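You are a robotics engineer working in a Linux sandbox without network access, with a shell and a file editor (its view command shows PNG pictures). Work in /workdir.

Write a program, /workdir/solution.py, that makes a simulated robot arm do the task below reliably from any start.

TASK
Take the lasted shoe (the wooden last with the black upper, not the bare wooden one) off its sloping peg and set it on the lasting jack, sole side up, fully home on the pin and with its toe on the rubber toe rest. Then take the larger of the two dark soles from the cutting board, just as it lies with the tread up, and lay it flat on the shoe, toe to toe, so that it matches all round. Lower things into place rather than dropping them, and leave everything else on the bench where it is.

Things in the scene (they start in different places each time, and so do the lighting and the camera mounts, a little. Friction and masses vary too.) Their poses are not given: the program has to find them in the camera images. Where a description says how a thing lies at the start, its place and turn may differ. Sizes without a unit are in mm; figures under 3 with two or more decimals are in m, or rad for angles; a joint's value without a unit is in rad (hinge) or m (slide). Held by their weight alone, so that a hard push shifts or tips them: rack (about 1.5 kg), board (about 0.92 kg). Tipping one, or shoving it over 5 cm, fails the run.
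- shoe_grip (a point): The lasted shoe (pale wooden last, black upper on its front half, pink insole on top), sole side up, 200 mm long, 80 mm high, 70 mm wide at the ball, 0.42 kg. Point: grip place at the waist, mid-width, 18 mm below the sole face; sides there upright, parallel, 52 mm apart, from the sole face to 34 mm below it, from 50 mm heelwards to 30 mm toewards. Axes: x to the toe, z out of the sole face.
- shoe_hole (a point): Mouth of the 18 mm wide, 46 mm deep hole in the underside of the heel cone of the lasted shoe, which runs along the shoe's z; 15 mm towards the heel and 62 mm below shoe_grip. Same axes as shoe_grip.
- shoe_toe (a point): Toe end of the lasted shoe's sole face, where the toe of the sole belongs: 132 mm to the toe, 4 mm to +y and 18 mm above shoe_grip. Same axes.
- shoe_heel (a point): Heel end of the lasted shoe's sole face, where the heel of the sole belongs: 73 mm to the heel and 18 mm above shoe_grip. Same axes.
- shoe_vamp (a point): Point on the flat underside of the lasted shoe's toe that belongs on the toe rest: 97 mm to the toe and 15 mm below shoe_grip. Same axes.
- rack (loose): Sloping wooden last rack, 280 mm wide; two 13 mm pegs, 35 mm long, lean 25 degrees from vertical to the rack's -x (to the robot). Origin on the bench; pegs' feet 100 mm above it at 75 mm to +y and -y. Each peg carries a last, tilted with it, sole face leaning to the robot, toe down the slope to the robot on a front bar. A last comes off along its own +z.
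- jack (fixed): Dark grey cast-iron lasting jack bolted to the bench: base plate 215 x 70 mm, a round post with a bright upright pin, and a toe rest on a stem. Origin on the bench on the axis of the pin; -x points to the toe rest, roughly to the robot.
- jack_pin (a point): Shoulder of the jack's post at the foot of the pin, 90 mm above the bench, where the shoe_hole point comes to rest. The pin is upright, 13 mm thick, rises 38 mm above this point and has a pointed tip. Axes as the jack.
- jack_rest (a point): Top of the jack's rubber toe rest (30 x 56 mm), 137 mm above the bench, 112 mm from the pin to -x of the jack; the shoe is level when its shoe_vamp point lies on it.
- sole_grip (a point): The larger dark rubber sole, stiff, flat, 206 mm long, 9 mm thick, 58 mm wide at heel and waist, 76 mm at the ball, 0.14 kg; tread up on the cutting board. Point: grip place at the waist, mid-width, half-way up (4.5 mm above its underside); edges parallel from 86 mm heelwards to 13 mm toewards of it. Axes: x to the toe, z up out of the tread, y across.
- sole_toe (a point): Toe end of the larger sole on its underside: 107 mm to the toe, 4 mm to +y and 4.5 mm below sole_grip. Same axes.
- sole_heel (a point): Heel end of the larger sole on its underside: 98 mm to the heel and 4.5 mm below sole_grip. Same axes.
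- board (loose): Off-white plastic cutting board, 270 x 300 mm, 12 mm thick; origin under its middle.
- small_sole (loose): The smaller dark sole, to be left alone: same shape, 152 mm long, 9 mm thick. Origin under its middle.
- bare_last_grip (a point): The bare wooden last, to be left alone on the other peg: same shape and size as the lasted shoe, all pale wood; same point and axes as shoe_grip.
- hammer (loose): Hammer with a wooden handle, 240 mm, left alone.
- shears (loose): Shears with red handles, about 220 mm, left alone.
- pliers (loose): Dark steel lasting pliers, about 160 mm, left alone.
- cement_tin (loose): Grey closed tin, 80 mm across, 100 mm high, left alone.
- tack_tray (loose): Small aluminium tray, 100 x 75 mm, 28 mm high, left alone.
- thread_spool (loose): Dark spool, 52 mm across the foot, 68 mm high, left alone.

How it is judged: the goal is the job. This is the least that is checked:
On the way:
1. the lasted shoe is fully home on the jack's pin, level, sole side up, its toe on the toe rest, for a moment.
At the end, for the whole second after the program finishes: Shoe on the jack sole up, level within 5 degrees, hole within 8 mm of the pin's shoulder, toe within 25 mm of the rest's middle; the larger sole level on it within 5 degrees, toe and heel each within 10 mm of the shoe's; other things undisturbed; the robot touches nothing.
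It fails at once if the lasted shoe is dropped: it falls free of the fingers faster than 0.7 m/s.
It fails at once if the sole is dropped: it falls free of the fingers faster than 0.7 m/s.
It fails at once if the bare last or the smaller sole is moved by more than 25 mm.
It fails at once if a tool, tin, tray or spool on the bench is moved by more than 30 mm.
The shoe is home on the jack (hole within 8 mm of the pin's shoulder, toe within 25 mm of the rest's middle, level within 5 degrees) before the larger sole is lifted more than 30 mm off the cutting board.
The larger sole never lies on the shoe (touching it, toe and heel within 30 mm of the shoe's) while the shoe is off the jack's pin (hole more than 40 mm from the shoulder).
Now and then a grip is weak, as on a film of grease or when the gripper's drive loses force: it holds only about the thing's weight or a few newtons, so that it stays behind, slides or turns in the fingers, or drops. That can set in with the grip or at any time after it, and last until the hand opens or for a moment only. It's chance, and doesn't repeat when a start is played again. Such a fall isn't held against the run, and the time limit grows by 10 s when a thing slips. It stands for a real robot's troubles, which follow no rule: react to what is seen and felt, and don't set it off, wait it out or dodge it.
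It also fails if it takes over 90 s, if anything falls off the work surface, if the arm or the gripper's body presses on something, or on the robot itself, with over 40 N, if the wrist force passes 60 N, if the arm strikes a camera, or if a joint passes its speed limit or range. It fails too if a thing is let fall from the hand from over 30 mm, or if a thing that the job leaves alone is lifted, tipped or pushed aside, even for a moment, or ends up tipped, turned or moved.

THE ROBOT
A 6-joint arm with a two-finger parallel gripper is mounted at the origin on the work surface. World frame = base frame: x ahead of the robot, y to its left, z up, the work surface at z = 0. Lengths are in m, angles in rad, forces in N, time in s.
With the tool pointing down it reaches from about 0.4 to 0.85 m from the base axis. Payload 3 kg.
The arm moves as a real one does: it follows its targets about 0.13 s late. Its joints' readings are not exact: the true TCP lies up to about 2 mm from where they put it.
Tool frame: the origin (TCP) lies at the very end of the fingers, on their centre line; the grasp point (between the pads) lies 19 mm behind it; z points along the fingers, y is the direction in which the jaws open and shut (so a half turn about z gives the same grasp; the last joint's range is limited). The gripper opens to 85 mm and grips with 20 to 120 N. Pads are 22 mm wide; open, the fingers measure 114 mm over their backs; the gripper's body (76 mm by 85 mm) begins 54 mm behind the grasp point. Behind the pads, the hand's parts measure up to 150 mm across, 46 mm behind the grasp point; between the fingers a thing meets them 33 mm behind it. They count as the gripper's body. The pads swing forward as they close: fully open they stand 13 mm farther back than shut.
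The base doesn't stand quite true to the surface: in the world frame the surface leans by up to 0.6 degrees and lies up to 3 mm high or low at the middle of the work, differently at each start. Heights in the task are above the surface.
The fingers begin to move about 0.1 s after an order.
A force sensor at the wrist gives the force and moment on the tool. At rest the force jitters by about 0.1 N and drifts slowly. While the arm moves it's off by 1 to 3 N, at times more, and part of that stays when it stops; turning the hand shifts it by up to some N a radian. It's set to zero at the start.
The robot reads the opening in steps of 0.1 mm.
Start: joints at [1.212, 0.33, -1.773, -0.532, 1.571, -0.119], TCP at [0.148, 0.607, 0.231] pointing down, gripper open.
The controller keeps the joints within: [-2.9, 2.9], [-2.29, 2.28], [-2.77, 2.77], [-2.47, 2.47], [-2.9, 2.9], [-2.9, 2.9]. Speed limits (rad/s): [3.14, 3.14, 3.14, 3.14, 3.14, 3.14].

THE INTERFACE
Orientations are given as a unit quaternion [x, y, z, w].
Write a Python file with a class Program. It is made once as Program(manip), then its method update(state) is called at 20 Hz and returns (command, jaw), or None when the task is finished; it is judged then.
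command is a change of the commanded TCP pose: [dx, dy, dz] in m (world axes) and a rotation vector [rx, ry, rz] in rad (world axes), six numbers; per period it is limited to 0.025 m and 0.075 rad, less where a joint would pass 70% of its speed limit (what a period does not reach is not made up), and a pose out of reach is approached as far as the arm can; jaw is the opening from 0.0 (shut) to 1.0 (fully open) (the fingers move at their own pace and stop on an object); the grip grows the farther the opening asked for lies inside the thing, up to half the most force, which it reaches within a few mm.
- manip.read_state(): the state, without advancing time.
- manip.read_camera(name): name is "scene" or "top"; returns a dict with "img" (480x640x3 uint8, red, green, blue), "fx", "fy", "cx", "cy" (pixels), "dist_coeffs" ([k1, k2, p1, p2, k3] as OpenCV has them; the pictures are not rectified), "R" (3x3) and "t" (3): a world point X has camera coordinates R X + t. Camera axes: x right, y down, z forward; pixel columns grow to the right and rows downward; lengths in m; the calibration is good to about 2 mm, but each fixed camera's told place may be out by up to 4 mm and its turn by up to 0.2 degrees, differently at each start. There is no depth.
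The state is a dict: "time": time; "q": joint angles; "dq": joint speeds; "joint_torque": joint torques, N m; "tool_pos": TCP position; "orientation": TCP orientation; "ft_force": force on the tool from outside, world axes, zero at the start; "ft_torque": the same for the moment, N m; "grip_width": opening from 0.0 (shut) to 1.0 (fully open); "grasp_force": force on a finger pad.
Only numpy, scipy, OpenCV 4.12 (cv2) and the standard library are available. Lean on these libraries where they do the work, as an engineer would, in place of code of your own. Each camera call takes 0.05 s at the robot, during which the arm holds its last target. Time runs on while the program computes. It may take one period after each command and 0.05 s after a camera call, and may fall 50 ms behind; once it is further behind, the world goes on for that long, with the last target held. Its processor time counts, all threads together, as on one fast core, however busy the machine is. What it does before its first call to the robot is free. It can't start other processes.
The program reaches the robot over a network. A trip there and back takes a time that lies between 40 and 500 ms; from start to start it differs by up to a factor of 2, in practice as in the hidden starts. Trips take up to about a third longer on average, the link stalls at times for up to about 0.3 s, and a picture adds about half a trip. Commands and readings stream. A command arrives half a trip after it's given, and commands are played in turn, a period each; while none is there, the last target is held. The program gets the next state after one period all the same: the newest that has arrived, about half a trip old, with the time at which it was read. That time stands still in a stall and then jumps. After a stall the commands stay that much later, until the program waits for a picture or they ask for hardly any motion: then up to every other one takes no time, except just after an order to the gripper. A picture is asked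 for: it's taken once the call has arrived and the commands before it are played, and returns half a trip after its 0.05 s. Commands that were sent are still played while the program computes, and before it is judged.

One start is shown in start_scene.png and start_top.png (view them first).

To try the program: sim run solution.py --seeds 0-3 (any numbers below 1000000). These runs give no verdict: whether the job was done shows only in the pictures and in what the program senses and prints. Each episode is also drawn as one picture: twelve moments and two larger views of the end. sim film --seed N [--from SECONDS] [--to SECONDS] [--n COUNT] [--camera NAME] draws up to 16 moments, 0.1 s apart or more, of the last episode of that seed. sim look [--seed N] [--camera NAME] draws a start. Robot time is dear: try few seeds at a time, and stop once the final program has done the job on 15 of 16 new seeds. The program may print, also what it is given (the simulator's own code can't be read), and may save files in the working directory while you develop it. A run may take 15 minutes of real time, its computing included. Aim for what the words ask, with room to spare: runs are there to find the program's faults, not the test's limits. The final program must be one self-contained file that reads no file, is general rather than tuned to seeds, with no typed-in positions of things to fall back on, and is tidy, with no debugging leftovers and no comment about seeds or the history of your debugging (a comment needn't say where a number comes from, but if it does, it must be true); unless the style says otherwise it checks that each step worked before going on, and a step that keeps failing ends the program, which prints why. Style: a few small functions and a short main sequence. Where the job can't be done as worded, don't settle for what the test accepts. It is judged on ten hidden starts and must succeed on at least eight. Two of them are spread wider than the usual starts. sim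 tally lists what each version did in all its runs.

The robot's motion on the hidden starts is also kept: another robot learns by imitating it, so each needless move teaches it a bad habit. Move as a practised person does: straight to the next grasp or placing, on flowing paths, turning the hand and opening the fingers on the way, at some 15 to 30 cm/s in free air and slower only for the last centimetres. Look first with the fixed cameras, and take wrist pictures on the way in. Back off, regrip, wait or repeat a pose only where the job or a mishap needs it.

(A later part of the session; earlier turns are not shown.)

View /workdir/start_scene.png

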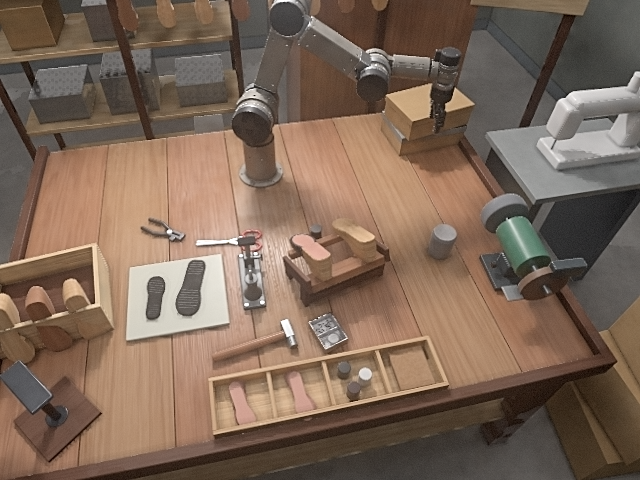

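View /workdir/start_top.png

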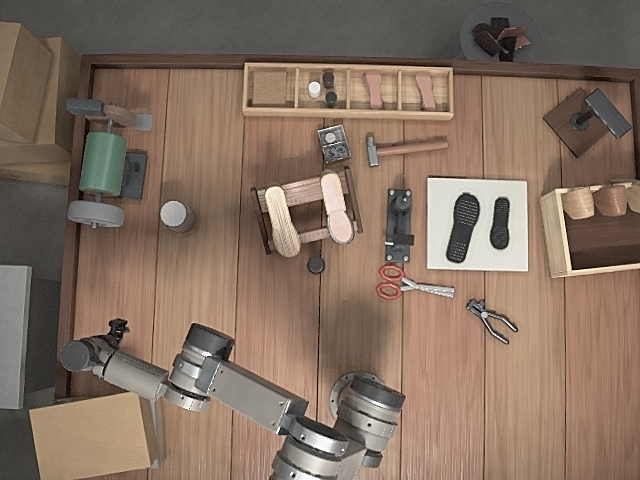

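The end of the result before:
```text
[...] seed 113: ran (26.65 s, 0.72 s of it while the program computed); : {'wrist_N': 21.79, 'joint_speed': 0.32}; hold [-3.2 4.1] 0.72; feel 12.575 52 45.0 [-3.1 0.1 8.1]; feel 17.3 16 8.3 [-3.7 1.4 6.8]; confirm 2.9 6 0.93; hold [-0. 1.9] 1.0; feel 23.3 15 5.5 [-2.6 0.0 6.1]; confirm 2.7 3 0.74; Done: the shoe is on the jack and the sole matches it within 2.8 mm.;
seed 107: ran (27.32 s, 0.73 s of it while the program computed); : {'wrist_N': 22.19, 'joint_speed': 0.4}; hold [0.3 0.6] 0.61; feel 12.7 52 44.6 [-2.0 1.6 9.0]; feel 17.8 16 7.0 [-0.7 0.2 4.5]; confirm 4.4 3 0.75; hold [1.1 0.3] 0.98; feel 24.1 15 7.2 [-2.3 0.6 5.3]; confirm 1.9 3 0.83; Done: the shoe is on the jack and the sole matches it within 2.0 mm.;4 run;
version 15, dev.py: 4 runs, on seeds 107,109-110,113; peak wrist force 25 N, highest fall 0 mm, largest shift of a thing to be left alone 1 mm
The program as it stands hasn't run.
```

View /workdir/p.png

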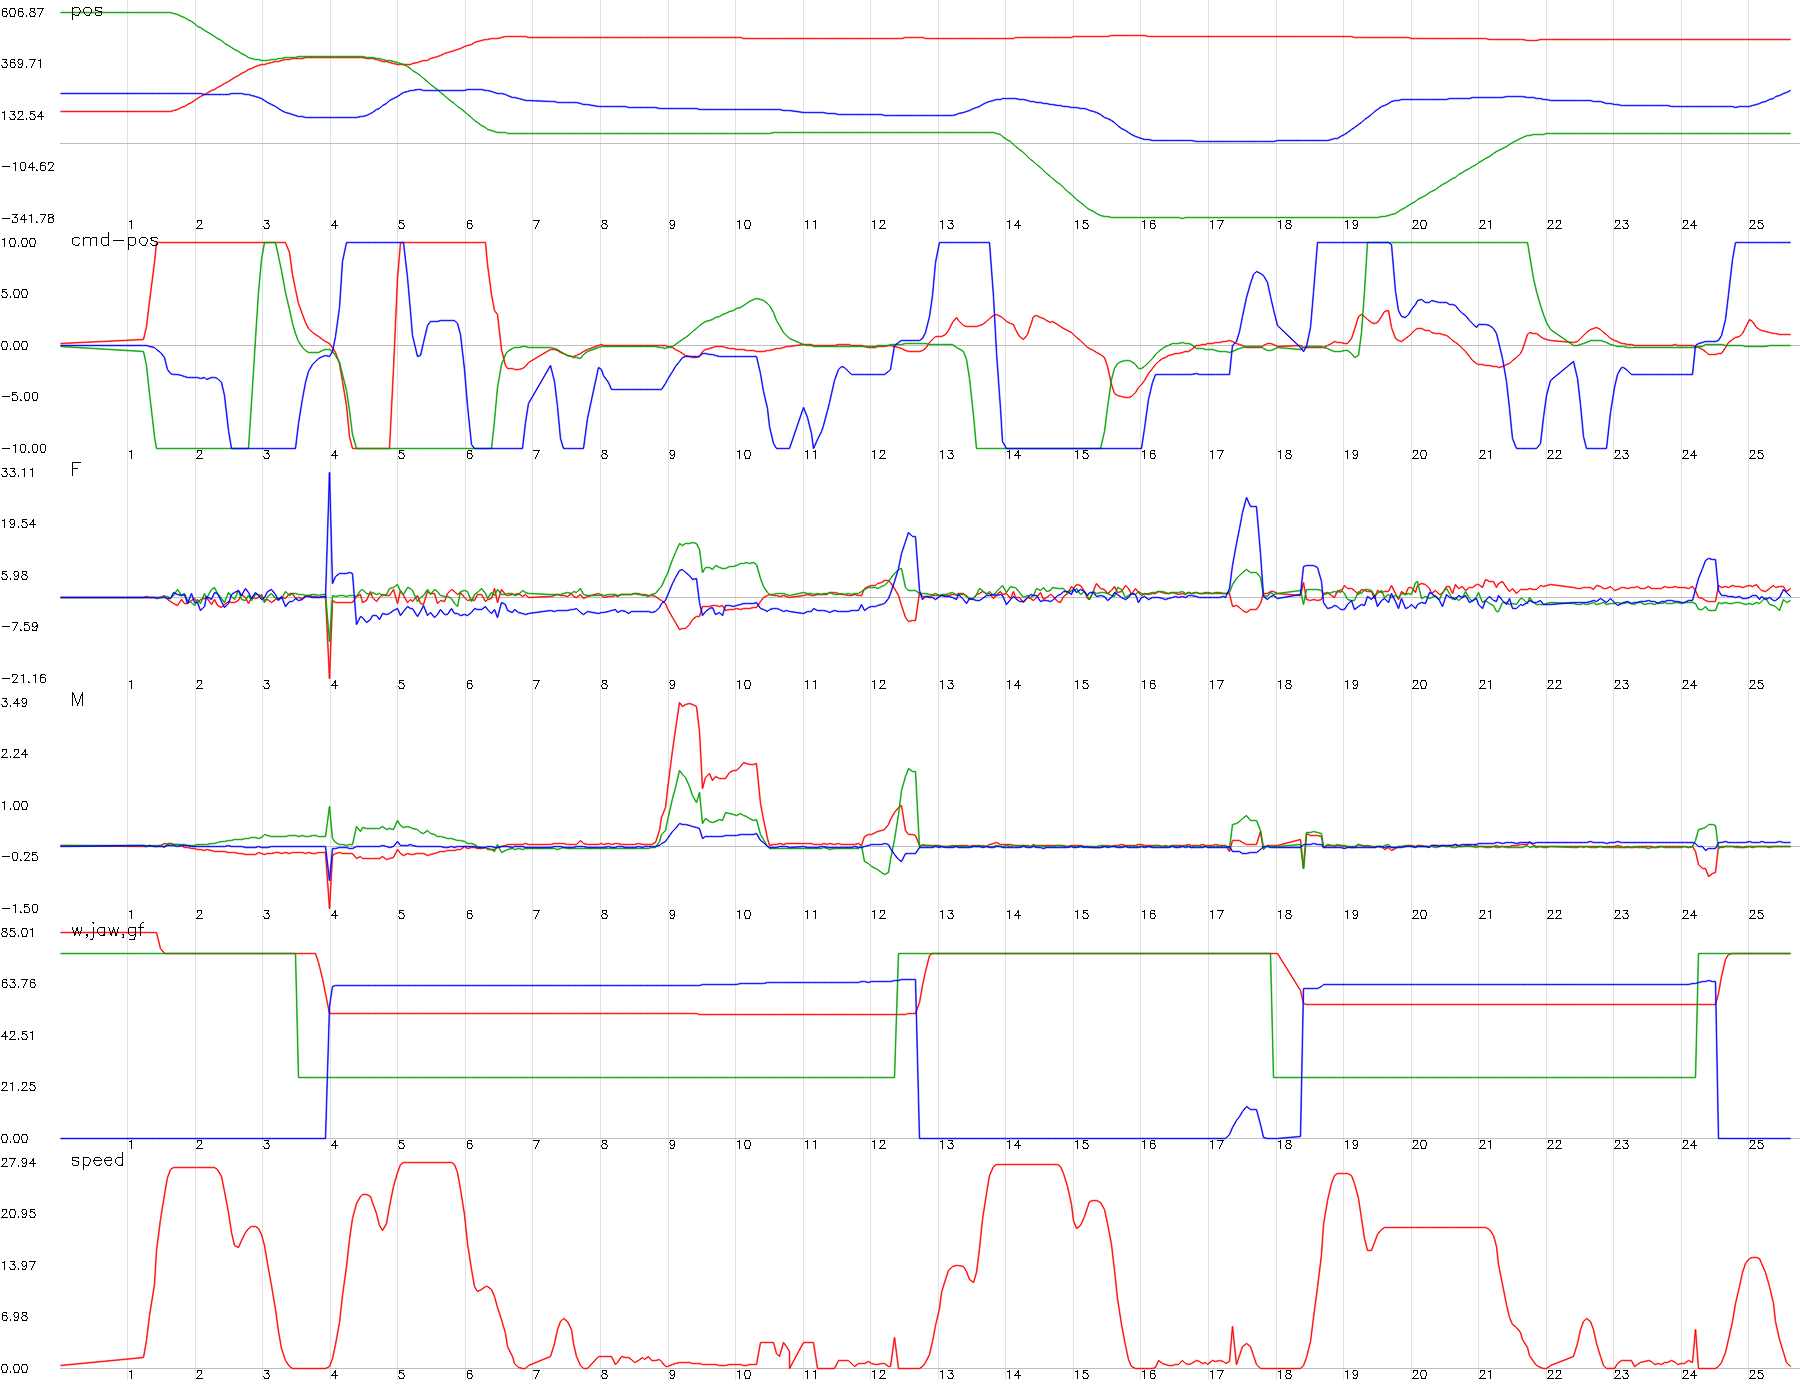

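```bash
cd /workdir; cat solution.py; awk 'length>120' solution.py
```

```text
"""Set the lasted shoe on the lasting jack, then lay the larger sole on it.

A pose is [x, y, z, yaw, pitch, roll]. Shoe and sole have their origin at the
grip place. The hand's pose is the TCP's, with z pointing back along the fingers.
A "hold" is the hand's pose in the frame of the thing it holds.
"""
from collections import namedtuple

import cv2
import numpy as np
from scipy.ndimage import map_coordinates
from scipy.optimize import least_squares
from scipy.spatial.transform import Rotation

MM, DT = 1e-3, 0.05
STROKE, OPEN, SHUT = 85, 76, 25     # jaw openings, mm
SPEED, TURN_SPEED = 0.28, 1.35      # in free air
CREEP, LEAD = 0.010, 2.9 * MM       # near contact: speed, and how far the target may lead the arm
WRIST_RANGE, SHOULDER_OFFSET = 2.87, 0.074
PAD_FORCE = 63.3                    # of a sound grip; it rises when the shoe slides to the fingertips
SLOPE = np.radians(25)
SEATED, MATCHED = 12, 6             # how far the ends of shoe and sole may be from their goals, mm
ATTEMPTS = 4


class Failure(Exception):
    """The job cannot go on."""


class Mishap(Failure):
    """A step went wrong, but the hand may open and try again."""


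# ---------------------------------------------------------------- geometry

def rot(pose):
    return Rotation.from_euler("ZYX", pose[3:])


def at(pose, points):
    return points @ rot(pose).as_matrix().T + pose[:3]


def compose(a, b):
    return np.r_[at(a, b[:3]), (rot(a) * rot(b)).as_euler("ZYX")]


def inverse(pose):
    back = rot(pose).inv()
    return np.r_[-back.apply(pose[:3]), back.as_euler("ZYX")]


def offset(x=0, y=0, z=0, yaw=0, pitch=0, roll=0):
    return np.array([x * MM, y * MM, z * MM, yaw, pitch, roll])


def raised(pose, mm):
    return pose + offset(z=mm)


def level(pose):
    return np.r_[pose[:4], 0, 0]


def at_height(pose, z):
    return np.r_[pose[:2], z, pose[3:]]


def mismatch(a, b):
    """How far apart two poses put a thing's toe or heel, in mm."""
    ends = np.array([[0.11, 0, 0], [-0.09, 0, 0]])
    return np.linalg.norm(at(a, ends) - at(b, ends), axis=1).max() / MM


def wrist_angle(hand):
    """The last joint's angle for a hand that points roughly down."""
    base = np.arctan2(hand[1], hand[0]) - np.arcsin(SHOULDER_OFFSET / np.hypot(hand[0], hand[1]))
    return (base - hand[3]) % (2 * np.pi) - np.pi, base


def within_range(hand):
    """The pose with its yaw unwrapped and limited to what the last joint can do."""
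    wrist, base = wrist_angle(hand)
    return np.r_[hand[:3], base + np.pi - np.clip(wrist, -WRIST_RANGE, WRIST_RANGE), hand[4:]]


def tips_behind(opening):
    """How far the fingertips stand behind the TCP at an opening, both in mm."""
    return 13 * ((opening - 12) / (STROKE - 12)) ** 2


# ------------------------------------------------------------------ shapes

def outline(corners, z, step=4):
    """Points and tangents along a counter-clockwise polygon given in mm."""
    p = np.array([*corners, corners[0]], float)
    s = np.r_[0, np.cumsum(np.linalg.norm(np.diff(p, axis=0), axis=1))]

    def walk(d):
        return np.c_[np.interp(d % s[-1], s, p[:, 0]), np.interp(d % s[-1], s, p[:, 1]), 0 * d + z] * MM
    d = np.arange(0, s[-1], step)
    return np.array([walk(d), walk(d + 2) - walk(d - 2)])


def circle(x, y, radius):
    return [(x + radius * np.cos(a), y + radius * np.sin(a)) for a in np.radians(range(0, 360, 6))]


def pink(r, g, b):
    return 0.5 * np.log(r) + 3 * np.log(np.minimum(b / g, 0.95))


def rosy(r, g, b):
    return (r + b - 1.9 * g) / 22


def grey(r, g, b):
    return np.clip(np.log(b / r), -0.35, 0) - 0.15 * np.log(g)


def metal(r, g, b):
    return 2 * np.log(b / r)


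def light(r, g, b):
    return b / 100


def dark(r, g, b):
    return -np.log(r)


# "colour" picks a thing out on the bench; one of "edges" falls from its inside to its outside.
Thing = namedtuple("Thing", "name colour edges outline thickness", defaults=[0])
SHOE = Thing("shoe", pink, [light], outline(
    [(-70, 0), (-68, -12), (-62, -20), (-53, -25), (-45, -26), (37, -26), (39, -21), (50, -23), (65, -25.5),
     (80, -26), (93, -24), (105, -19), (116, -11), (124, 3), (117, 17), (107, 25), (95, 29), (80, 29),
     (65, 26), (50, 22), (39, 20), (37, 26), (-45, 26), (-53, 25), (-62, 20), (-68, 12)], 18))
INSOLE = SHOE._replace(edges=[rosy])    # goes by hue alone, so that glare does not fool a single camera
SOLE = Thing("sole", dark, [dark], outline(
    [(-98, 0), (-97, -13), (-90, -23), (-79, -29), (14, -29), (28, -32), (42, -35), (58, -36), (74, -34),
     (88, -28), (99, -18), (106, -6), (107, 4), (105, 17), (97, 29), (84, 37), (70, 40), (55, 40), (42, 37),
     (28, 33), (14, 29), (-79, 29), (-90, 23), (-97, 13)], 0), 9 * MM)
PLATE = Thing("jack", grey, [], outline([(-162, -35), (53, -35), (53, 35), (-162, 35)], 12))
BOLTS = Thing("jack", None, [light], np.hstack([outline(circle(x, y, 6.5), 16.5, step=3)
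                                                for x in (41.5, -150.5) for y in (24, -24)]))
FLANGE = Thing("robot's base", None, [metal], outline(circle(0, 0, 86), 8))
SHOE_ON_JACK = offset(x=-15, z=90 + 62, yaw=np.pi)
SOLE_ON_SHOE = offset(x=25, z=18 + 4.5)

# How far each part of a pose may be expected to differ from its guess.
RESTING = np.array([0.02, 0.02, 0.002, 0.1, 0.005, 0.005])
LEANING = np.array([0.02, 0.02, 0.002, 0.1, 0.02, 0.005])
PLACED = np.array([0.01, 0.01, 0.0007, 0.1, 0.005, 0.005])
HELD = np.array([0.02, 0.006, 0.001, 0.01, 0.01, 0.003])
SLIPPED = np.array([0.02, 0.02, 0.02, 0.005, 0.2, 0.003])
ASTRAY = np.array([0.02, 0.02, 0.02, 0.1, 0.2, 0.05])


# ------------------------------------------------------------------ vision

def shade(cam, feature):
    return cv2.GaussianBlur(feature(*cv2.split(cam["img"].astype(np.float32) + 8)), (0, 0), 0.6)


def project(cam, points):
    p = points @ cam["R"].T + cam["t"]
    p = p[..., :2] / p[..., 2:]
    p = p * (1 + cam["dist_coeffs"][0] * (p * p).sum(-1, keepdims=True))
    return p * [cam["fx"], cam["fy"]] + [cam["cx"], cam["cy"]] + cam["shift"]


def sample(img, uv):
    return map_coordinates(img, [uv[..., 1], uv[..., 0]], order=1, mode="nearest")


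def search(cam, thing, z, yaws, pitch=0.0):
    """Rough poses at height z: the three places where the thing's shape stands out most."""
    cell, half = 4 * MM, 45
    x, y = np.meshgrid(np.arange(0.25, 0.92, cell), np.arange(-0.7, 0.7, cell))
    plan = sample(shade(cam, thing.colour), project(cam, np.dstack([x, y, 0 * x + z])))
    scores, poses = [], []
    for yaw in np.radians(yaws):
        corners = at(offset(yaw=yaw, pitch=pitch), thing.outline[0])[:, :2] / cell + half
        inside = cv2.fillPoly(np.zeros((2 * half + 1,) * 2, np.float32), [np.int32(corners * 16)], 1, shift=4)
        rim = cv2.dilate(inside, np.ones((5, 5))) - inside
        scores.append(cv2.filter2D(plan, -1, inside / inside.sum() - rim / rim.sum()))
    best = np.max(scores, axis=0)
    for _ in range(3):
        i, j = cv2.minMaxLoc(best)[3]
        yaw = np.radians(yaws[np.argmax([score[j, i] for score in scores])])
        poses.append(np.array([x[j, i], y[j, i], z, yaw, pitch, 0]))
        cv2.circle(best, (i, j), 15, -9, -1)
    return poses


def silhouette(cam, thing, pose):
    """The outline as this camera sees it: the lower edge on the near side, the upper on the far side."""
    points, tangents = thing.outline
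    eye = at(inverse(pose), -cam["R"].T @ cam["t"])
    tangents = tangents * np.sign(eye[2])
    return points + np.sign(np.cross(tangents, eye - points)) * [0, 0, thing.thickness / 2], tangents


def edges(cam, imgs, points, tangents, pose, reach):
    """The picture's edge next to each outline point, and its normal (zero if there is none)."""
    uv = project(cam, at(pose, points))
    along = project(cam, at(pose, points + tangents)) - uv
    normal = along[:, ::-1] * [-1, 1] / np.linalg.norm(along, axis=1, keepdims=True)

    def contrast(p):
        return np.max([sample(img, p - 0.8 * normal) - sample(img, p + 0.8 * normal) for img in imgs], axis=0)
    shifts = np.mgrid[-reach:reach + 1, -reach:reach + 1].reshape(2, -1).T[:, None]
    uv = uv + shifts[np.clip(contrast(uv + shifts), -0.3, 0.3).sum(1).argmax()]
    line = uv + np.linspace(-2, 2, 33)[:, None, None] * normal
    strength = contrast(line)
    k = strength.argmax(0)
    return line[k, np.arange(len(k))], normal * ((strength.max(0) > 0.12) & (k % 32 > 0))[:, None]


Fit = namedtuple("Fit", "pose match shifts")


def fit(cams, thing, guess, spread, slack=0.2):
    """Fit the outline to the pictures, each of which may be off by about `slack` pixels."""
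    views = [(cam, [shade(cam, edge) for edge in thing.edges], *silhouette(cam, thing, guess)) for cam in cams]
    x = np.zeros(6 + 2 * len(cams))

    def misfit(x):
        return np.array([((project(cam, at(guess + x[:6] * spread, points)) + slack * shift - uv) * normal).sum(1)
                         for (cam, _, points, _), shift, (uv, normal) in zip(views, x[6:].reshape(-1, 2), seen)])
    for reach in (5, 2, 1):
        seen = [edges(*view, guess + x[:6] * spread, reach) for view in views]
        x = least_squares(lambda x: np.r_[0.4 * np.arcsinh(1.5 * misfit(x)).ravel(), x], x, ftol=1e-4).x
    matched = (abs(misfit(x)) < 1) & [normal.any(1) for _, normal in seen]
    return Fit(guess + x[:6] * spread, matched.mean(), slack * x[6:].reshape(-1, 2))


def best_fit(cams, thing, guesses, spread, least=0.58):
    """The pose from the first guess that fits very well, or else from the one that fits best."""
    best = Fit(None, least, None)
    for guess in guesses:
        best = max(best, fit(cams, thing, guess, spread), key=lambda f: f.match)
        if best.match > 0.92:
            break
    if best.pose is None:
        raise Failure(f"the {thing.name} is not to be seen where the hand can take it")
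    return best.pose


def find_shoe(cams, guesses, spread):
    """The lasted shoe is told from the bare last by its insole, which is less yellow than wood."""
    blues = [shade(cam, lambda r, g, b: b / g) for cam in cams]
    middle = SHOE.outline[0] * [0.8, 0.4, 1]

    def has_insole(pose):
        return all(np.median(sample(blue, project(cam, at(pose, middle)))) > 0.82 for cam, blue in zip(cams, blues))
    return best_fit(cams, SHOE, filter(has_insole, guesses), spread)


def survey(robot):
    """Where the shoe belongs, and where shoe and sole are.

    The robot's base flange and the jack's bolts also show most of each camera's mounting error."""
    cams = robot.look("top", "scene")
    for cam in cams:
        flange = fit([cam], FLANGE, np.zeros(6), 0, slack=3)
        cam["shift"] = 0.6 * flange.shifts[0] * (flange.match > 0.35)
    plate = search(cams[0], PLATE, 12 * MM, range(-72, 73, 4))[0]
    jack = fit(cams, BOLTS, raised(plate, -12), RESTING, slack=0.6)
    if jack.match < 0.5:
        raise Failure("the jack is not to be seen")
    for cam, name, shift in zip(cams, ("top", "scene"), jack.shifts):
        cam["shift"] = robot.shifts[name] = cam["shift"] + shift
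    bench = jack.pose[2]
    shoe = find_shoe(cams, search(cams[0], SHOE, bench + 150 * MM, range(108, 253, 4), SLOPE), LEANING)
    sole = best_fit(cams, SOLE, search(cams[0], SOLE, bench + 16.5 * MM, range(0, 360, 5)), RESTING)
    return compose(level(jack.pose), SHOE_ON_JACK), shoe, sole


def askew(pose):
    return [pose + offset(yaw=yaw) for yaw in (0, -0.15, 0.15)]


def confirm(robot, thing, goal, tolerance):
    """The pose of a thing that was put down, provided it lies at its goal. In doubt, both cameras are asked."""
    fits = []
    for name in ("scene", "top"):
        cams = robot.look(name)
        fits += [fit(cams, thing, pose, PLACED) for pose in askew(goal)]
        seen = max(fits, key=lambda f: f.match)
        if seen.match > 0.7:
            break
    if seen.match < 0.5 or mismatch(seen.pose, goal) > tolerance:
        raise Mishap(f"the {thing.name} does not lie where it belongs")
    return seen.pose


# ------------------------------------------------------------------- robot

def steady(sunk):
    return 1


def down_the_pin(sunk):
    """Pace by depth in mm: careful while the pin's tip finds the hole, brisk down the pin, slow to land."""
    return 1.5 if sunk < 14 else 3.5 if sunk < 36 else 1


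class Robot:
    """The motions are generators that yield a command each period and receive the next state."""

    def __init__(self, manip, state):
        self.manip, self.state, self.opening, self.holding = manip, state, STROKE, None
        self.start = self.target = within_range(self.pose())
        self.shifts = {"top": 0, "scene": 0}    # corrections to the pictures, pixels
        self.rise = 0                           # grip height as felt, less grip height as seen

    def look(self, *names):
        cams = [dict(self.manip.read_camera(name), shift=self.shifts[name]) for name in names]
        self.state = self.manip.read_state()
        return cams

    def pose(self):
        turn = Rotation.from_quat(self.state["orientation"]) * Rotation.from_euler("y", np.pi)
        return np.r_[self.state["tool_pos"], turn.as_euler("ZYX")]

    def gap(self):
        return self.state["grip_width"] * STROKE

    def step(self, target):
        command = np.r_[target[:3] - self.target[:3], (rot(target) * rot(self.target).inv()).as_rotvec()]
        self.target = target
        self.state = yield command, self.opening / STROKE
        if self.holding and self.gap() < 42:
            raise Mishap(f"the {self.holding.name} slipped out of the fingers")

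    def wait(self, seconds, until=lambda: False):
        for _ in range(round(seconds / DT)):
            if until():
                return True
            yield from self.step(self.target)
        return False

    def move(self, *poses):
        """Flow through the poses: straight legs at an even pace, with the corners rounded off."""
        corners = np.array([self.target, *map(within_range, poses)])
        rates = []
        for leg in np.diff(corners, axis=0):
            length, turn = np.linalg.norm(leg[:3]), np.linalg.norm(leg[3:])
            periods = int(max(length / SPEED, turn / TURN_SPEED, min(2 * np.sqrt(length), 0.55)) / DT) + 1
            rates += [leg / periods] * periods
        window = np.hanning(min(len(rates), 11) + 2)[1:-1]
        for rate in np.transpose([np.convolve(r, window / window.sum()) for r in np.transpose(rates)]):
            yield from self.step(self.target + rate)

    def feel(self, depth, force, pace=steady):
        """Sink by up to `depth` mm, giving way to side forces, and stop on contact; returns the depth reached.

        The target never runs far ahead of the arm, which bounds the force however late the readings come."""
        top = self.target[2]
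        yield from self.wait(1, until=lambda: self.state["tool_pos"][2] - top < LEAD * pace(0))
        zero = self.state["ft_force"]
        for _ in range(int(4 * depth * MM / CREEP / DT)):
            push, height = self.state["ft_force"] - zero, self.state["tool_pos"][2]
            side = np.linalg.norm(push[:2])
            wedged = side > max(5, 0.8 * push[2])
            if (push[2] > force and not wedged) or np.linalg.norm(push) > 25 or top - height > depth * MM:
                break
            gear = 0.4 if wedged else pace((top - self.target[2]) / MM)
            down = np.clip(gear * LEAD - (height - self.target[2]), 0, gear * CREEP * DT)
            aside = 0.5 * MM * DT * (push[:2] - np.clip(push[:2], -1.5, 1.5))
            yield from self.step(self.target + np.r_[aside, -down, 0, 0, 0])
        yield from self.step(at_height(self.target, height))
        return (top - height) / MM

    def close(self, thing, pose):
        """Grip the thing that lies at `pose`, anew if the grip feels weak; returns the hold."""
        for _ in range(ATTEMPTS):
            self.opening = SHUT
            firm = yield from self.wait(1.5, until=lambda: self.state["grasp_force"] > 30 or self.gap() < 42)
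            if not 46 < self.gap() < 62:
                raise Mishap(f"the fingers did not close on the {thing.name}'s waist")
            if firm:
                self.holding = thing
                return compose(inverse(pose), self.pose())
            yield from self.release()
        raise Failure("the grip stays weak")

    def release(self):
        self.opening, self.holding = OPEN, None
        if not (yield from self.wait(2, until=lambda: self.gap() > 59)):
            raise Failure("the fingers do not open")


# ------------------------------------------------------------------- steps

# hover: height from which to feel down, mm; force: that counts as contact; play: how far a sound hold may seem
# off in world x and y, mm; trim: the share of that to correct. The scene camera cannot tell x from height,
# so x counts in full only for the sole, whose height has been felt on the board.
Landing = namedtuple("Landing", "hover force pace play trim")
ON_JACK = Landing(hover=43, force=8, pace=down_the_pin, play=(6.5, 7), trim=(0.3, 1))
ON_SHOE = Landing(hover=6, force=3, pace=steady, play=(9, 8), trim=(1, 1))


def reach_shoe(robot, shoe):
    """Bring the fingers round the waist, near the shoe's centre of mass."""
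    hold = offset(x=14, z=-21 - tips_behind(52))
    robot.opening = OPEN
    yield from robot.move(compose(shoe, raised(hold, 115)), compose(shoe, hold))
    yield from robot.wait(0.1)


def reach_sole(robot, sole, goal):
    """Bring the fingertips beside the waist, with the hand that way round which lets the wrist reach the goal."""
    def cost(hold):
        pick, place = (abs(wrist_angle(compose(pose, hold))[0]) for pose in (sole, goal))
        return pick > WRIST_RANGE, max(place - WRIST_RANGE, 0), pick
    grip = compose(sole, min((offset(z=-4.5 - tips_behind(56), yaw=yaw) for yaw in (0, np.pi)), key=cost))
    swing = tips_behind(OPEN) - tips_behind(56)
    leave = at_height(robot.target, max(robot.target[2], goal[2] + 40 * MM))
    yield from robot.move(leave, at_height(grip, max(grip[2] + 60 * MM, leave[2] - 65 * MM)), raised(grip, 8 - swing))
    # The tips swing forward as they close, so they feel for the board and then stand off from it.
    if (yield from robot.feel(16, 3.5)) < 16:
        robot.rise = (robot.target[2] - grip[2]) / MM + swing + 1.5
    yield from robot.move(raised(grip, robot.rise))
    yield from robot.wait(0.2)
    robot.opening = SHUT
    yield from robot.wait(DT)


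def measure_hold(robot, thing, hold, landing):
    """The hold as the scene camera sees it by the heel, or None if the thing seems to have shifted."""
    cams = robot.look("scene")
    guess = compose(robot.pose(), inverse(hold))
    # In the hand's shadow the heel may be darker than what lies behind it.
    heel = thing._replace(edges={dark, *thing.edges}, outline=thing.outline[:, thing.outline[0, :, 0] < -15 * MM])
    seen = fit(cams, heel, guess, HELD)
    error = (seen.pose - guess)[:2]
    if seen.match < 0.55 or any(abs(error) / MM > landing.play):
        return None
    return compose(inverse(guess + np.r_[error * landing.trim, 0, 0, 0, 0]), robot.pose())


def remeasure_hold(robot, thing, hold, goal):
    """Turn a thing that has slid or turned between the pads side-on to the cameras and measure the hold afresh."""
    print(f"The {thing.name} has shifted in the fingers.")
    hand = raised(level(compose(goal, hold)), 110)
    wrist = wrist_angle(hand)[0]
    yield from robot.move(at_height(robot.target, hand[2]), hand + offset(yaw=-1.3 if wrist < -1.5 else 1.3))
    yield from robot.wait(0.2)
    cams = robot.look("top", "scene")
    guesses = [compose(robot.pose(), compose(inverse(hold), offset(z=-6, pitch=pitch)))
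               for pitch in np.radians(range(-36, 61, 8))]
    seen = compose(inverse(best_fit(cams, thing, guesses, SLIPPED, least=0.4)), robot.pose())
    return np.array([seen[0], hold[1], seen[2], hold[3], seen[4], hold[5]])


def put_down(robot, thing, hold, lift, goal, landing):
    """Carry the thing by way of `lift` over its goal, check the hold, feel down and let go."""
    for attempt in range(ATTEMPTS):
        over = raised(compose(goal, hold), landing.hover + 20)
        above = at_height(over, max(lift[2], over[2] + 20 * MM))
        yield from robot.move(*([above, over] if attempt else [lift, above, over]))
        yield from robot.wait(0.1)
        seen = measure_hold(robot, thing, hold, landing)
        slid = thing is SHOE and robot.state["grasp_force"] > PAD_FORCE + 1.5
        if attempt or not (seen is None or slid):
            hold = hold if seen is None else seen
            yield from robot.move(raised(compose(goal, hold), landing.hover))
            depth = yield from robot.feel(landing.hover + 9, landing.force, landing.pace)
            if depth > landing.hover - 18:      # any higher, the pin has missed the hole
                yield from robot.release()
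                return
        hold = yield from remeasure_hold(robot, thing, hold, goal)
    raise Failure(f"the {thing.name} will not go home")


def covers(sole, seat):
    return sole[2] > seat[2]


def find_strays(robot, seat, shoe, soles):
    """Clear the top camera's view and search the bench for shoe and sole."""
    yield from robot.move(at_height(robot.start, 0.28))
    cams, bench, all_round = robot.look("top", "scene"), seat[2] - SHOE_ON_JACK[2], range(0, 360, 5)
    soles = soles + [pose for z in (12, 175) for pose in search(cams[0], SOLE, bench + z * MM, all_round)]
    sole = best_fit(cams, SOLE, soles, ASTRAY)
    upright, flipped = (fit(cams, SOLE, compose(sole, offset(roll=roll)), ASTRAY).match for roll in (0, np.pi))
    if flipped > upright + 0.03:
        raise Failure("the sole has fallen tread down")
    if not covers(sole, seat):
        shoe = find_shoe(cams, [shoe, seat, *search(cams[0], SHOE, seat[2], all_round)], ASTRAY)
    x, y, z = at(compose(inverse(sole), seat), SHOE.outline[0]).T / MM
    if np.any((abs(x) < 42) & (abs(y) < 72) & (z > 50)):
        raise Failure("the sole has fallen too near the jack for the hand")
    return shoe, sole


def recover(robot, seat, shoe, sole):
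    """Let go, draw back, and find shoe and sole again: most likely where they were or where they belong."""
    yield from robot.release()
    yield from robot.move(compose(robot.target, offset(z=max(250 - robot.target[2] / MM, 10))))
    cams = robot.look("scene")
    soles = [sole, *askew(compose(seat, SOLE_ON_SHOE))]
    try:
        new_sole = best_fit(cams, SOLE, soles, PLACED)
        new_shoe = shoe if covers(new_sole, seat) else best_fit(cams, INSOLE, [shoe, seat], PLACED)
    except Failure:
        new_shoe, new_sole = yield from find_strays(robot, seat, shoe, soles)
    # A thing that stayed behind has been centred by the jaws, so the same grip fits it best.
    return [old if mismatch(old, new) < 8 else new for old, new in ((shoe, new_shoe), (sole, new_sole))]


def job(robot):
    seat, shoe, sole = survey(robot)
    for _ in range(ATTEMPTS):
        try:
            if mismatch(shoe, seat) > SEATED:
                yield from reach_shoe(robot, shoe)
                hold = yield from robot.close(SHOE, shoe)
                yield from put_down(robot, SHOE, hold, compose(shoe, raised(hold, 140)), seat, ON_JACK)
            yield from reach_sole(robot, sole, compose(seat, SOLE_ON_SHOE))
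            if not covers(sole, seat):          # the fingers close during this look
                shoe = level(confirm(robot, INSOLE, seat, SEATED))
            goal = compose(shoe, SOLE_ON_SHOE)
            hold = yield from robot.close(SOLE, sole)
            yield from put_down(robot, SOLE, hold, at_height(robot.target, goal[2] + 25 * MM), goal, ON_SHOE)
            yield from robot.move(raised(robot.target, 90))
            sole = confirm(robot, SOLE, goal, MATCHED)
        except Mishap as mishap:
            print(f"Mishap: {mishap}.")
            shoe, sole = yield from recover(robot, seat, shoe, sole)
        error = mismatch(sole, compose(shoe, SOLE_ON_SHOE))
        if error <= MATCHED and mismatch(shoe, seat) <= SEATED:
            print(f"Done: the shoe is on the jack and the sole matches it within {error:.1f} mm.")
            return
    raise Failure("too many attempts went wrong")


class Program:
    def __init__(self, manip):
        self.manip, self.steps = manip, None

    def update(self, state):
        try:
            if self.steps is None:
                self.steps = job(Robot(self.manip, state))
                return next(self.steps)
            return self.steps.send(state)
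        except StopIteration:
            return None
        except Failure as why:
            print(f"Giving up: {why}.")
            return None
```

```bash
cd /workdir; for f in solution.py solution_dbg.py; do
sed -i 's/# goes by hue alone, so that glare does not fool a single camera/# goes mainly by hue, so that glare does not fool a single camera/; s/"""The last joint.s angle for a hand that points roughly down."""/"""The angles of the last and the first joint for a hand that points roughly down."""/; s/round the waist, near the shoe.s centre of mass/round the waist, deep and toewards, so that a weak grip has more to spare/' $f; done
sim run solution.py --seeds 2000-2007 | sed 's/peaks (.*limit)//' | grep -v printed
```

```text
seed 2000: ran (28.69 s, 0.56 s of it while the program computed)
  : {'wrist_N': 30.94, 'joint_speed': 0.48}
    Done: the shoe is on the jack and the sole matches it within 2.2 mm.
seed 2001: ran (29.52 s, 0.53 s of it while the program computed)
  : {'wrist_N': 27.61, 'joint_speed': 0.44}
    Done: the shoe is on the jack and the sole matches it within 4.4 mm.
seed 2002: ran (34.07 s, 0.92 s of it while the program computed)
  : {'wrist_N': 27.21, 'joint_speed': 0.42}
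    Mishap: the shoe slipped out of the fingers.
    The shoe has shifted in the fingers.
    Done: the shoe is on the jack and the sole matches it within 2.0 mm.
seed 2003: ran (28.8 s, 0.62 s of it while the program computed)
  : {'wrist_N': 20.22, 'joint_speed': 0.54}
    Done: the shoe is on the jack and the sole matches it within 4.5 mm.
seed 2004: ran (26.48 s, 0.62 s of it while the program computed)
  : {'wrist_N': 24.61, 'joint_speed': 0.31}
    Done: the shoe is on the jack and the sole matches it within 1.5 mm.
seed 2005: ran (28.36 s, 0.55 s of it while the program computed)
  : {'wrist_N': 26.68, 'joint_speed': 0.47}
    Done: the shoe is on the jack and the sole matches it within 2.6 mm.
seed 2006: ran (27.04 s, 0.57 s of it while the program computed)
  : {'wrist_N': 17.5, 'joint_speed': 0.34}
    Done: the shoe is on the jack and the sole matches it within 3.4 mm.
seed 2007: ran (25.5 s, 0.56 s of it while the program computed)
  : {'wrist_N': 26.69, 'joint_speed': 0.33}
    Done: the shoe is on the jack and the sole matches it within 1.7 mm.
seed 2000 drawn, picture: /workdir/pics/film_70_2000.png
seed 2001 drawn, picture: /workdir/pics/film_70_2001.png
seed 2002 drawn, picture: /workdir/pics/film_70_2002.png
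seed 2003 drawn, picture: /workdir/pics/film_70_2003.png
seed 2004 drawn, picture: /workdir/pics/film_70_2004.png
seed 2005 drawn, picture: /workdir/pics/film_70_2005.png
seed 2006 drawn, picture: /workdir/pics/film_70_2006.png
seed 2007 drawn, picture: /workdir/pics/film_70_2007.png
8 run
```

```bash
cd /workdir; sim run solution.py --seeds 2008-2015 | sed 's/peaks (.*limit)//' | grep -v -e printed -e drawn; sim tally | tail -2; python3 - <<'E'
import cv2,glob,numpy as np
I=[cv2.resize(cv2.imread(glob.glob(f'pics/film_*_{s}.png')[-1])[840:1030,680:1090],None,fx=1.15,fy=1.5,interpolation=cv2.INTER_CUBIC) for s in range(2000,2016)]
cv2.imwrite('a.png',np.vstack([np.hstack(I[i:i+4]) for i in range(0,16,4)]))
E
```

View /workdir/a.png

```text
seed 2008: ran (29.86 s, 0.57 s of it while the program computed)
  : {'wrist_N': 22.99, 'joint_speed': 0.3}
    Done: the shoe is on the jack and the sole matches it within 2.2 mm.
seed 2009: ran (29.04 s, 0.54 s of it while the program computed)
  : {'wrist_N': 29.59, 'joint_speed': 0.38}
    Done: the shoe is on the jack and the sole matches it within 3.8 mm.
seed 2010: ran (58.07 s, 0.7 s of it while the program computed)
  : {'wrist_N': 27.36, 'joint_speed': 0.42}
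    Mishap: the sole does not lie where it belongs.
    Mishap: the sole slipped out of the fingers.
    Mishap: the sole slipped out of the fingers.
    Done: the shoe is on the jack and the sole matches it within 2.6 mm.
seed 2011: ran (26.94 s, 0.57 s of it while the program computed)
  : {'wrist_N': 21.29, 'joint_speed': 0.35}
    Done: the shoe is on the jack and the sole matches it within 3.6 mm.
seed 2012: ran (27.15 s, 0.57 s of it while the program computed)
  : {'wrist_N': 27.02, 'joint_speed': 0.32}
    Done: the shoe is on the jack and the sole matches it within 1.7 mm.
seed 2013: ran (29.84 s, 0.55 s of it while the program computed)
  : {'wrist_N': 30.76, 'joint_speed': 0.34}
    Done: the shoe is on the jack and the sole matches it within 3.4 mm.
seed 2014: ran (35.35 s, 0.61 s of it while the program computed)
  : {'wrist_N': 25.16, 'joint_speed': 0.37}
    Done: the shoe is on the jack and the sole matches it within 3.1 mm.
seed 2015: ran (39.61 s, 0.59 s of it while the program computed)
  : {'wrist_N': 23.06, 'joint_speed': 0.51}
    Mishap: the sole does not lie where it belongs.
    Done: the shoe is on the jack and the sole matches it within 3.1 mm.
8 run
version 15, dev.py: 4 runs, on seeds 107,109-110,113; peak wrist force 25 N, highest fall 0 mm, largest shift of a thing to be left alone 1 mm
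version 16, solution.py as it stands: 16 runs, on seeds 2000-2015; peak wrist force 31 N, highest fall 0 mm, largest shift of a thing to be left alone 2 mm
```

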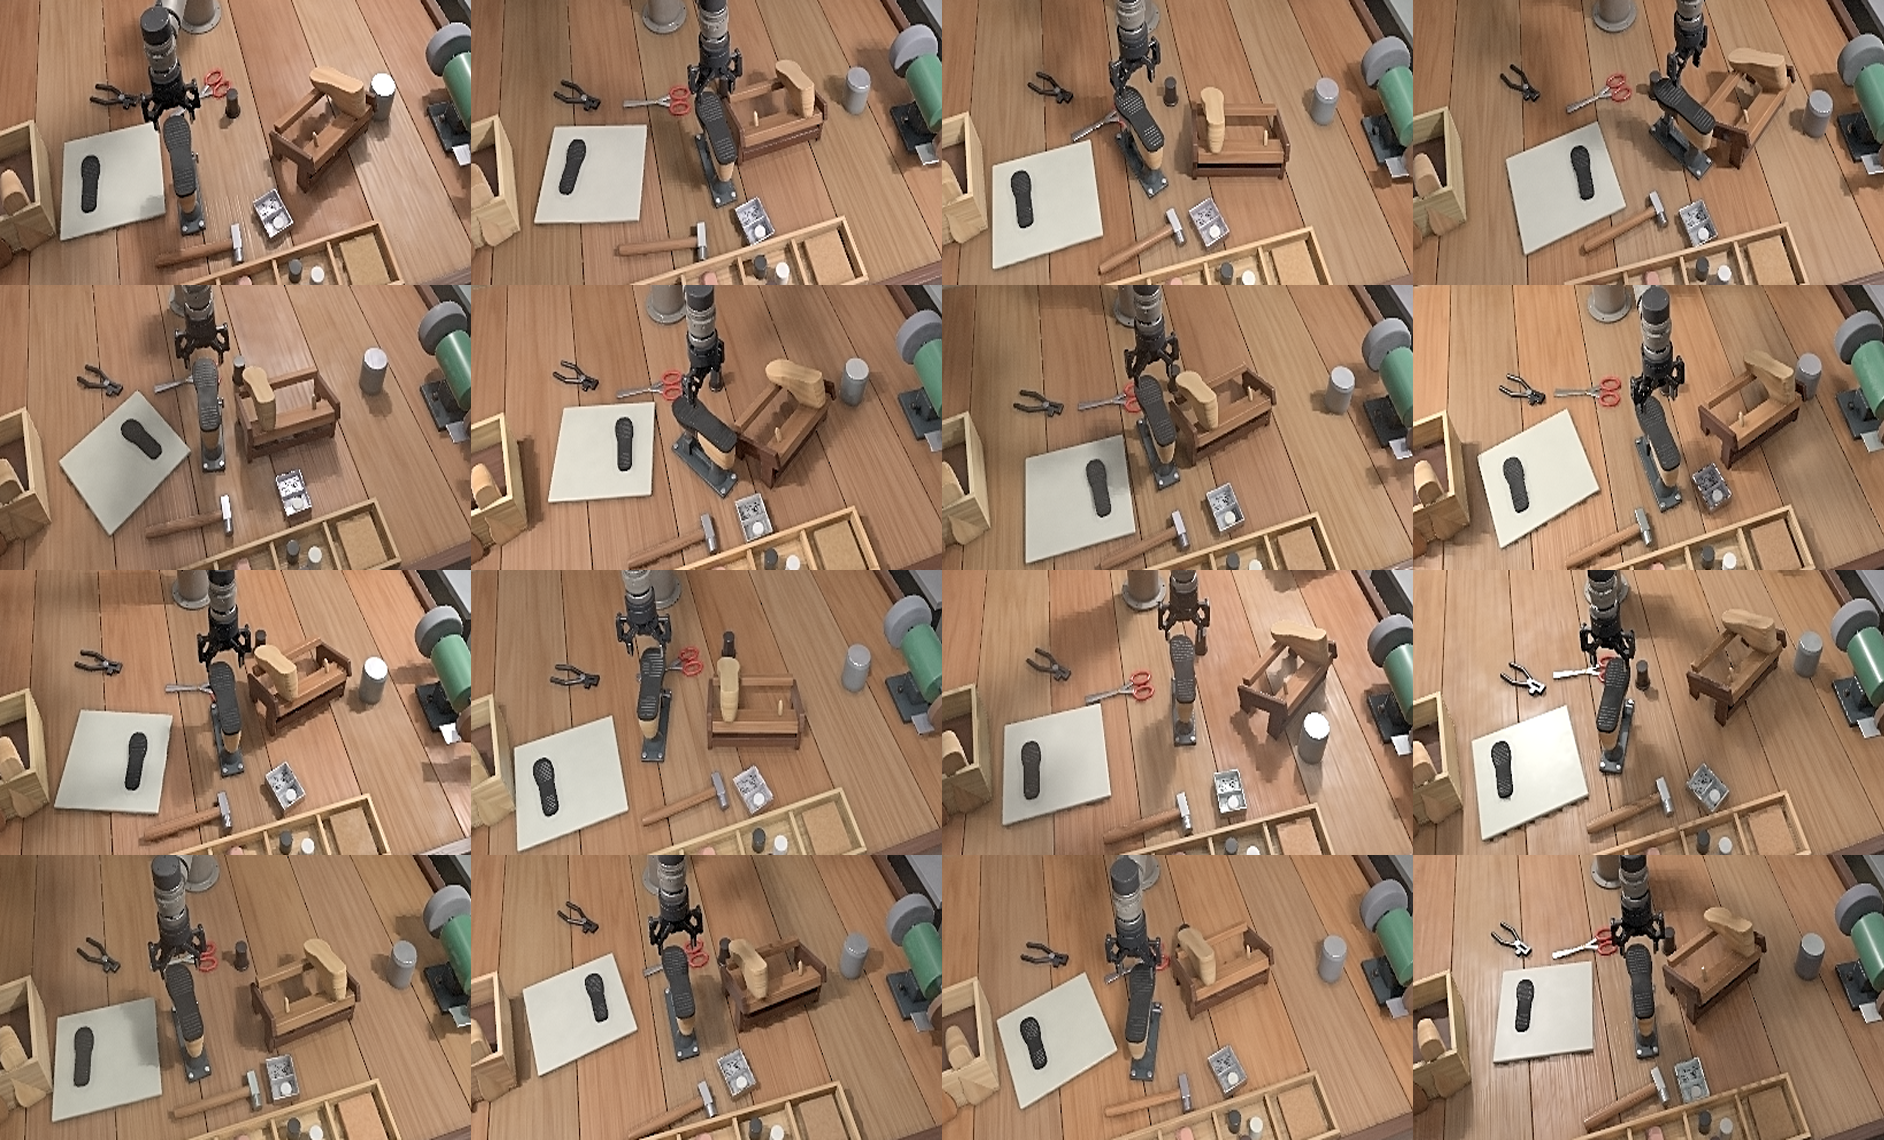

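```bash
cd /workdir; sim film --seed 2010 --from 22 --to 56 --n 16; sim film --seed 2015 --from 20 --to 39 --n 12; python3 - <<'E'
import cv2,glob,numpy as np
o=[]
for s,n in ((2010,16),(2015,12)):
    im=cv2.imread(sorted(glob.glob(f'pics/part_*_{s}.png'))[-1])
    T=[im[r*225:(r+1)*225,c*300:(c+1)*300] for r in range(n//4) for c in range(4)]
    T=[np.vstack([cv2.resize(t[:12,:75],(225,36)),cv2.resize(t[70:165,90:165],None,fx=3,fy=3,interpolation=cv2.INTER_CUBIC)]) for t in T]+[np.zeros((321,225,3),np.uint8)]*4
    o+=[np.hstack(T[:8]),np.hstack(T[8:16])]
cv2.imwrite('a.png',np.vstack(o))
E
grep -n -i -e dbg -e seed -e 'open(' solution.py; sim tally | tail -1
```

View /workdir/a.png

```text
picture: /workdir/pics/part_1_2010.png
picture: /workdir/pics/part_2_2015.png
version 16, solution.py as it stands: 16 runs, on seeds 2000-2015; peak wrist force 31 N, highest fall 0 mm, largest shift of a thing to be left alone 2 mm
```

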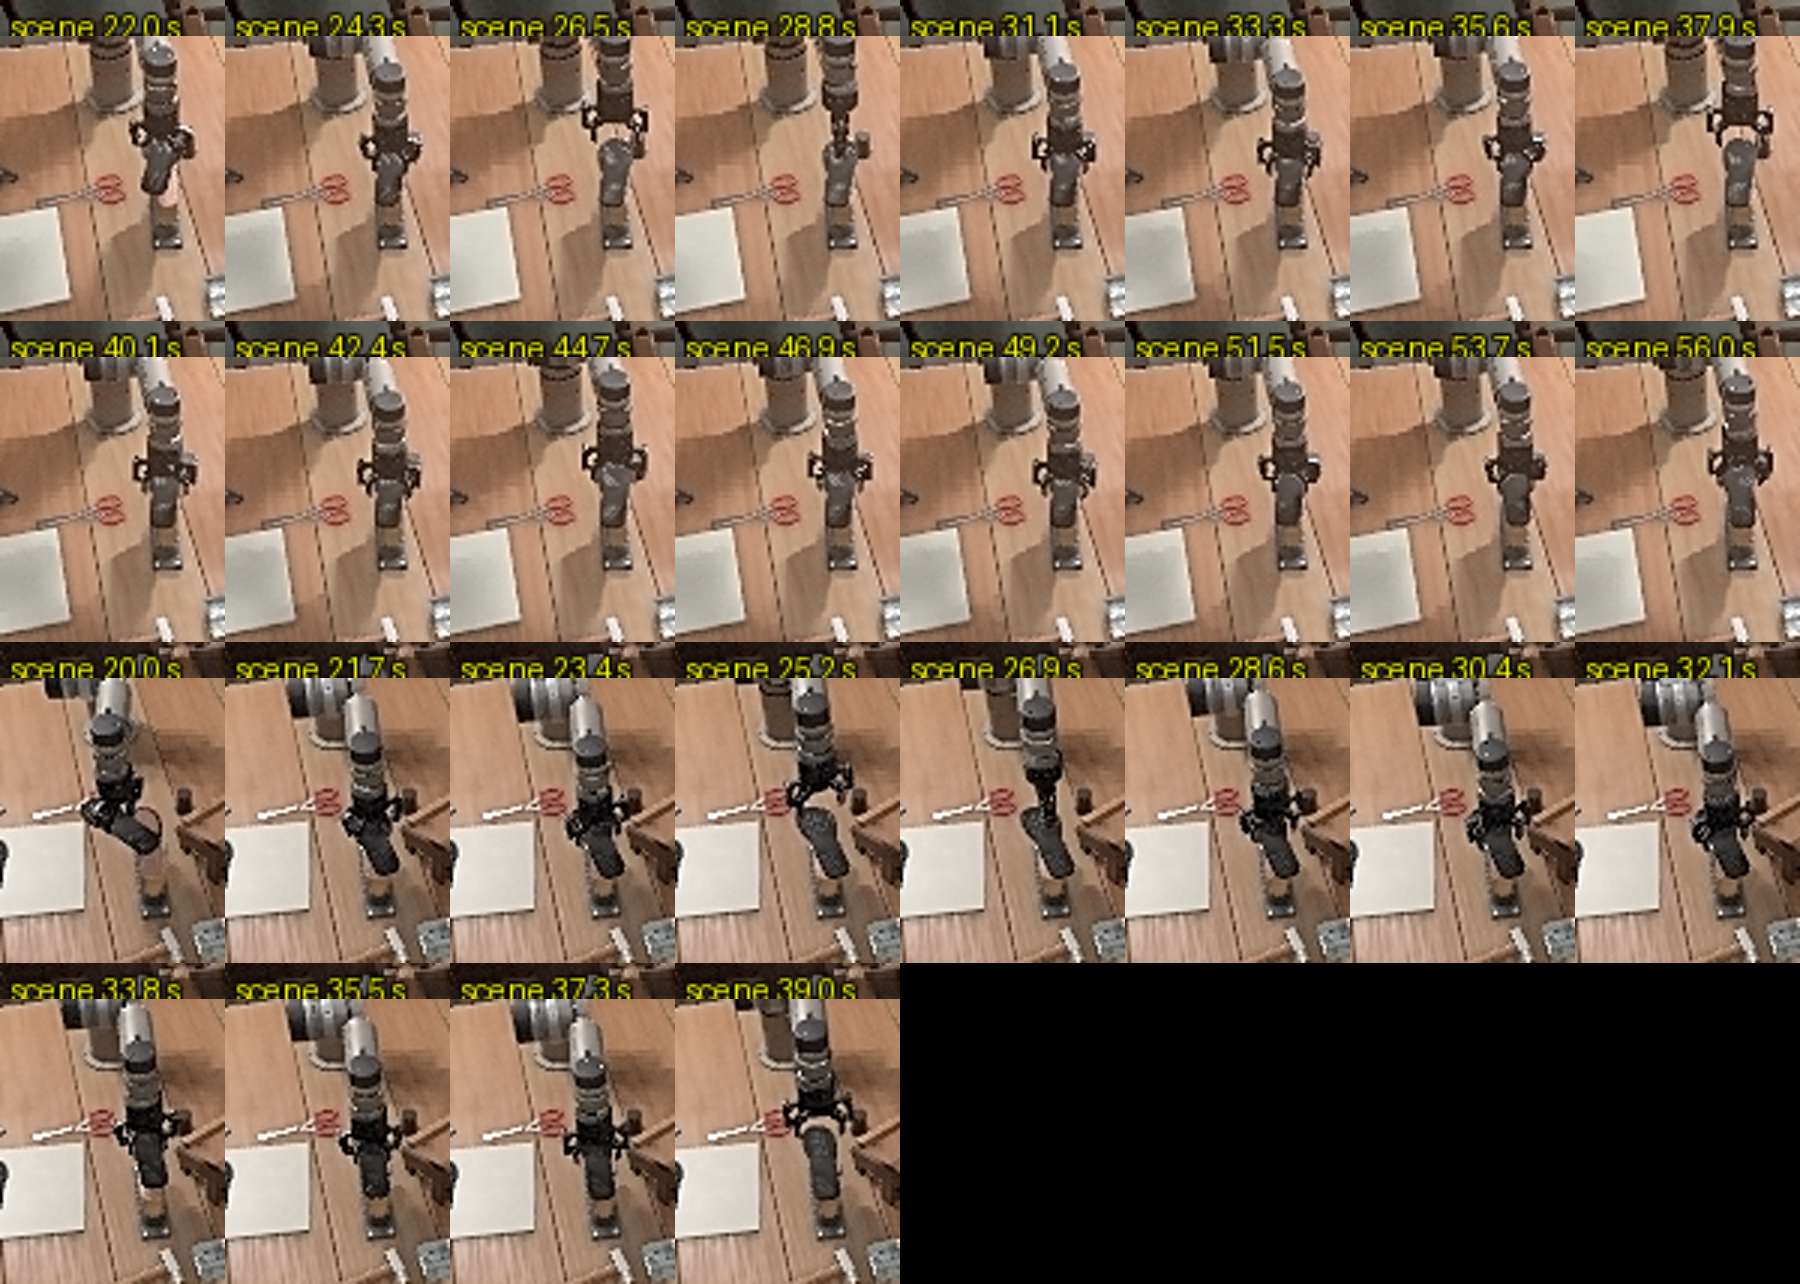

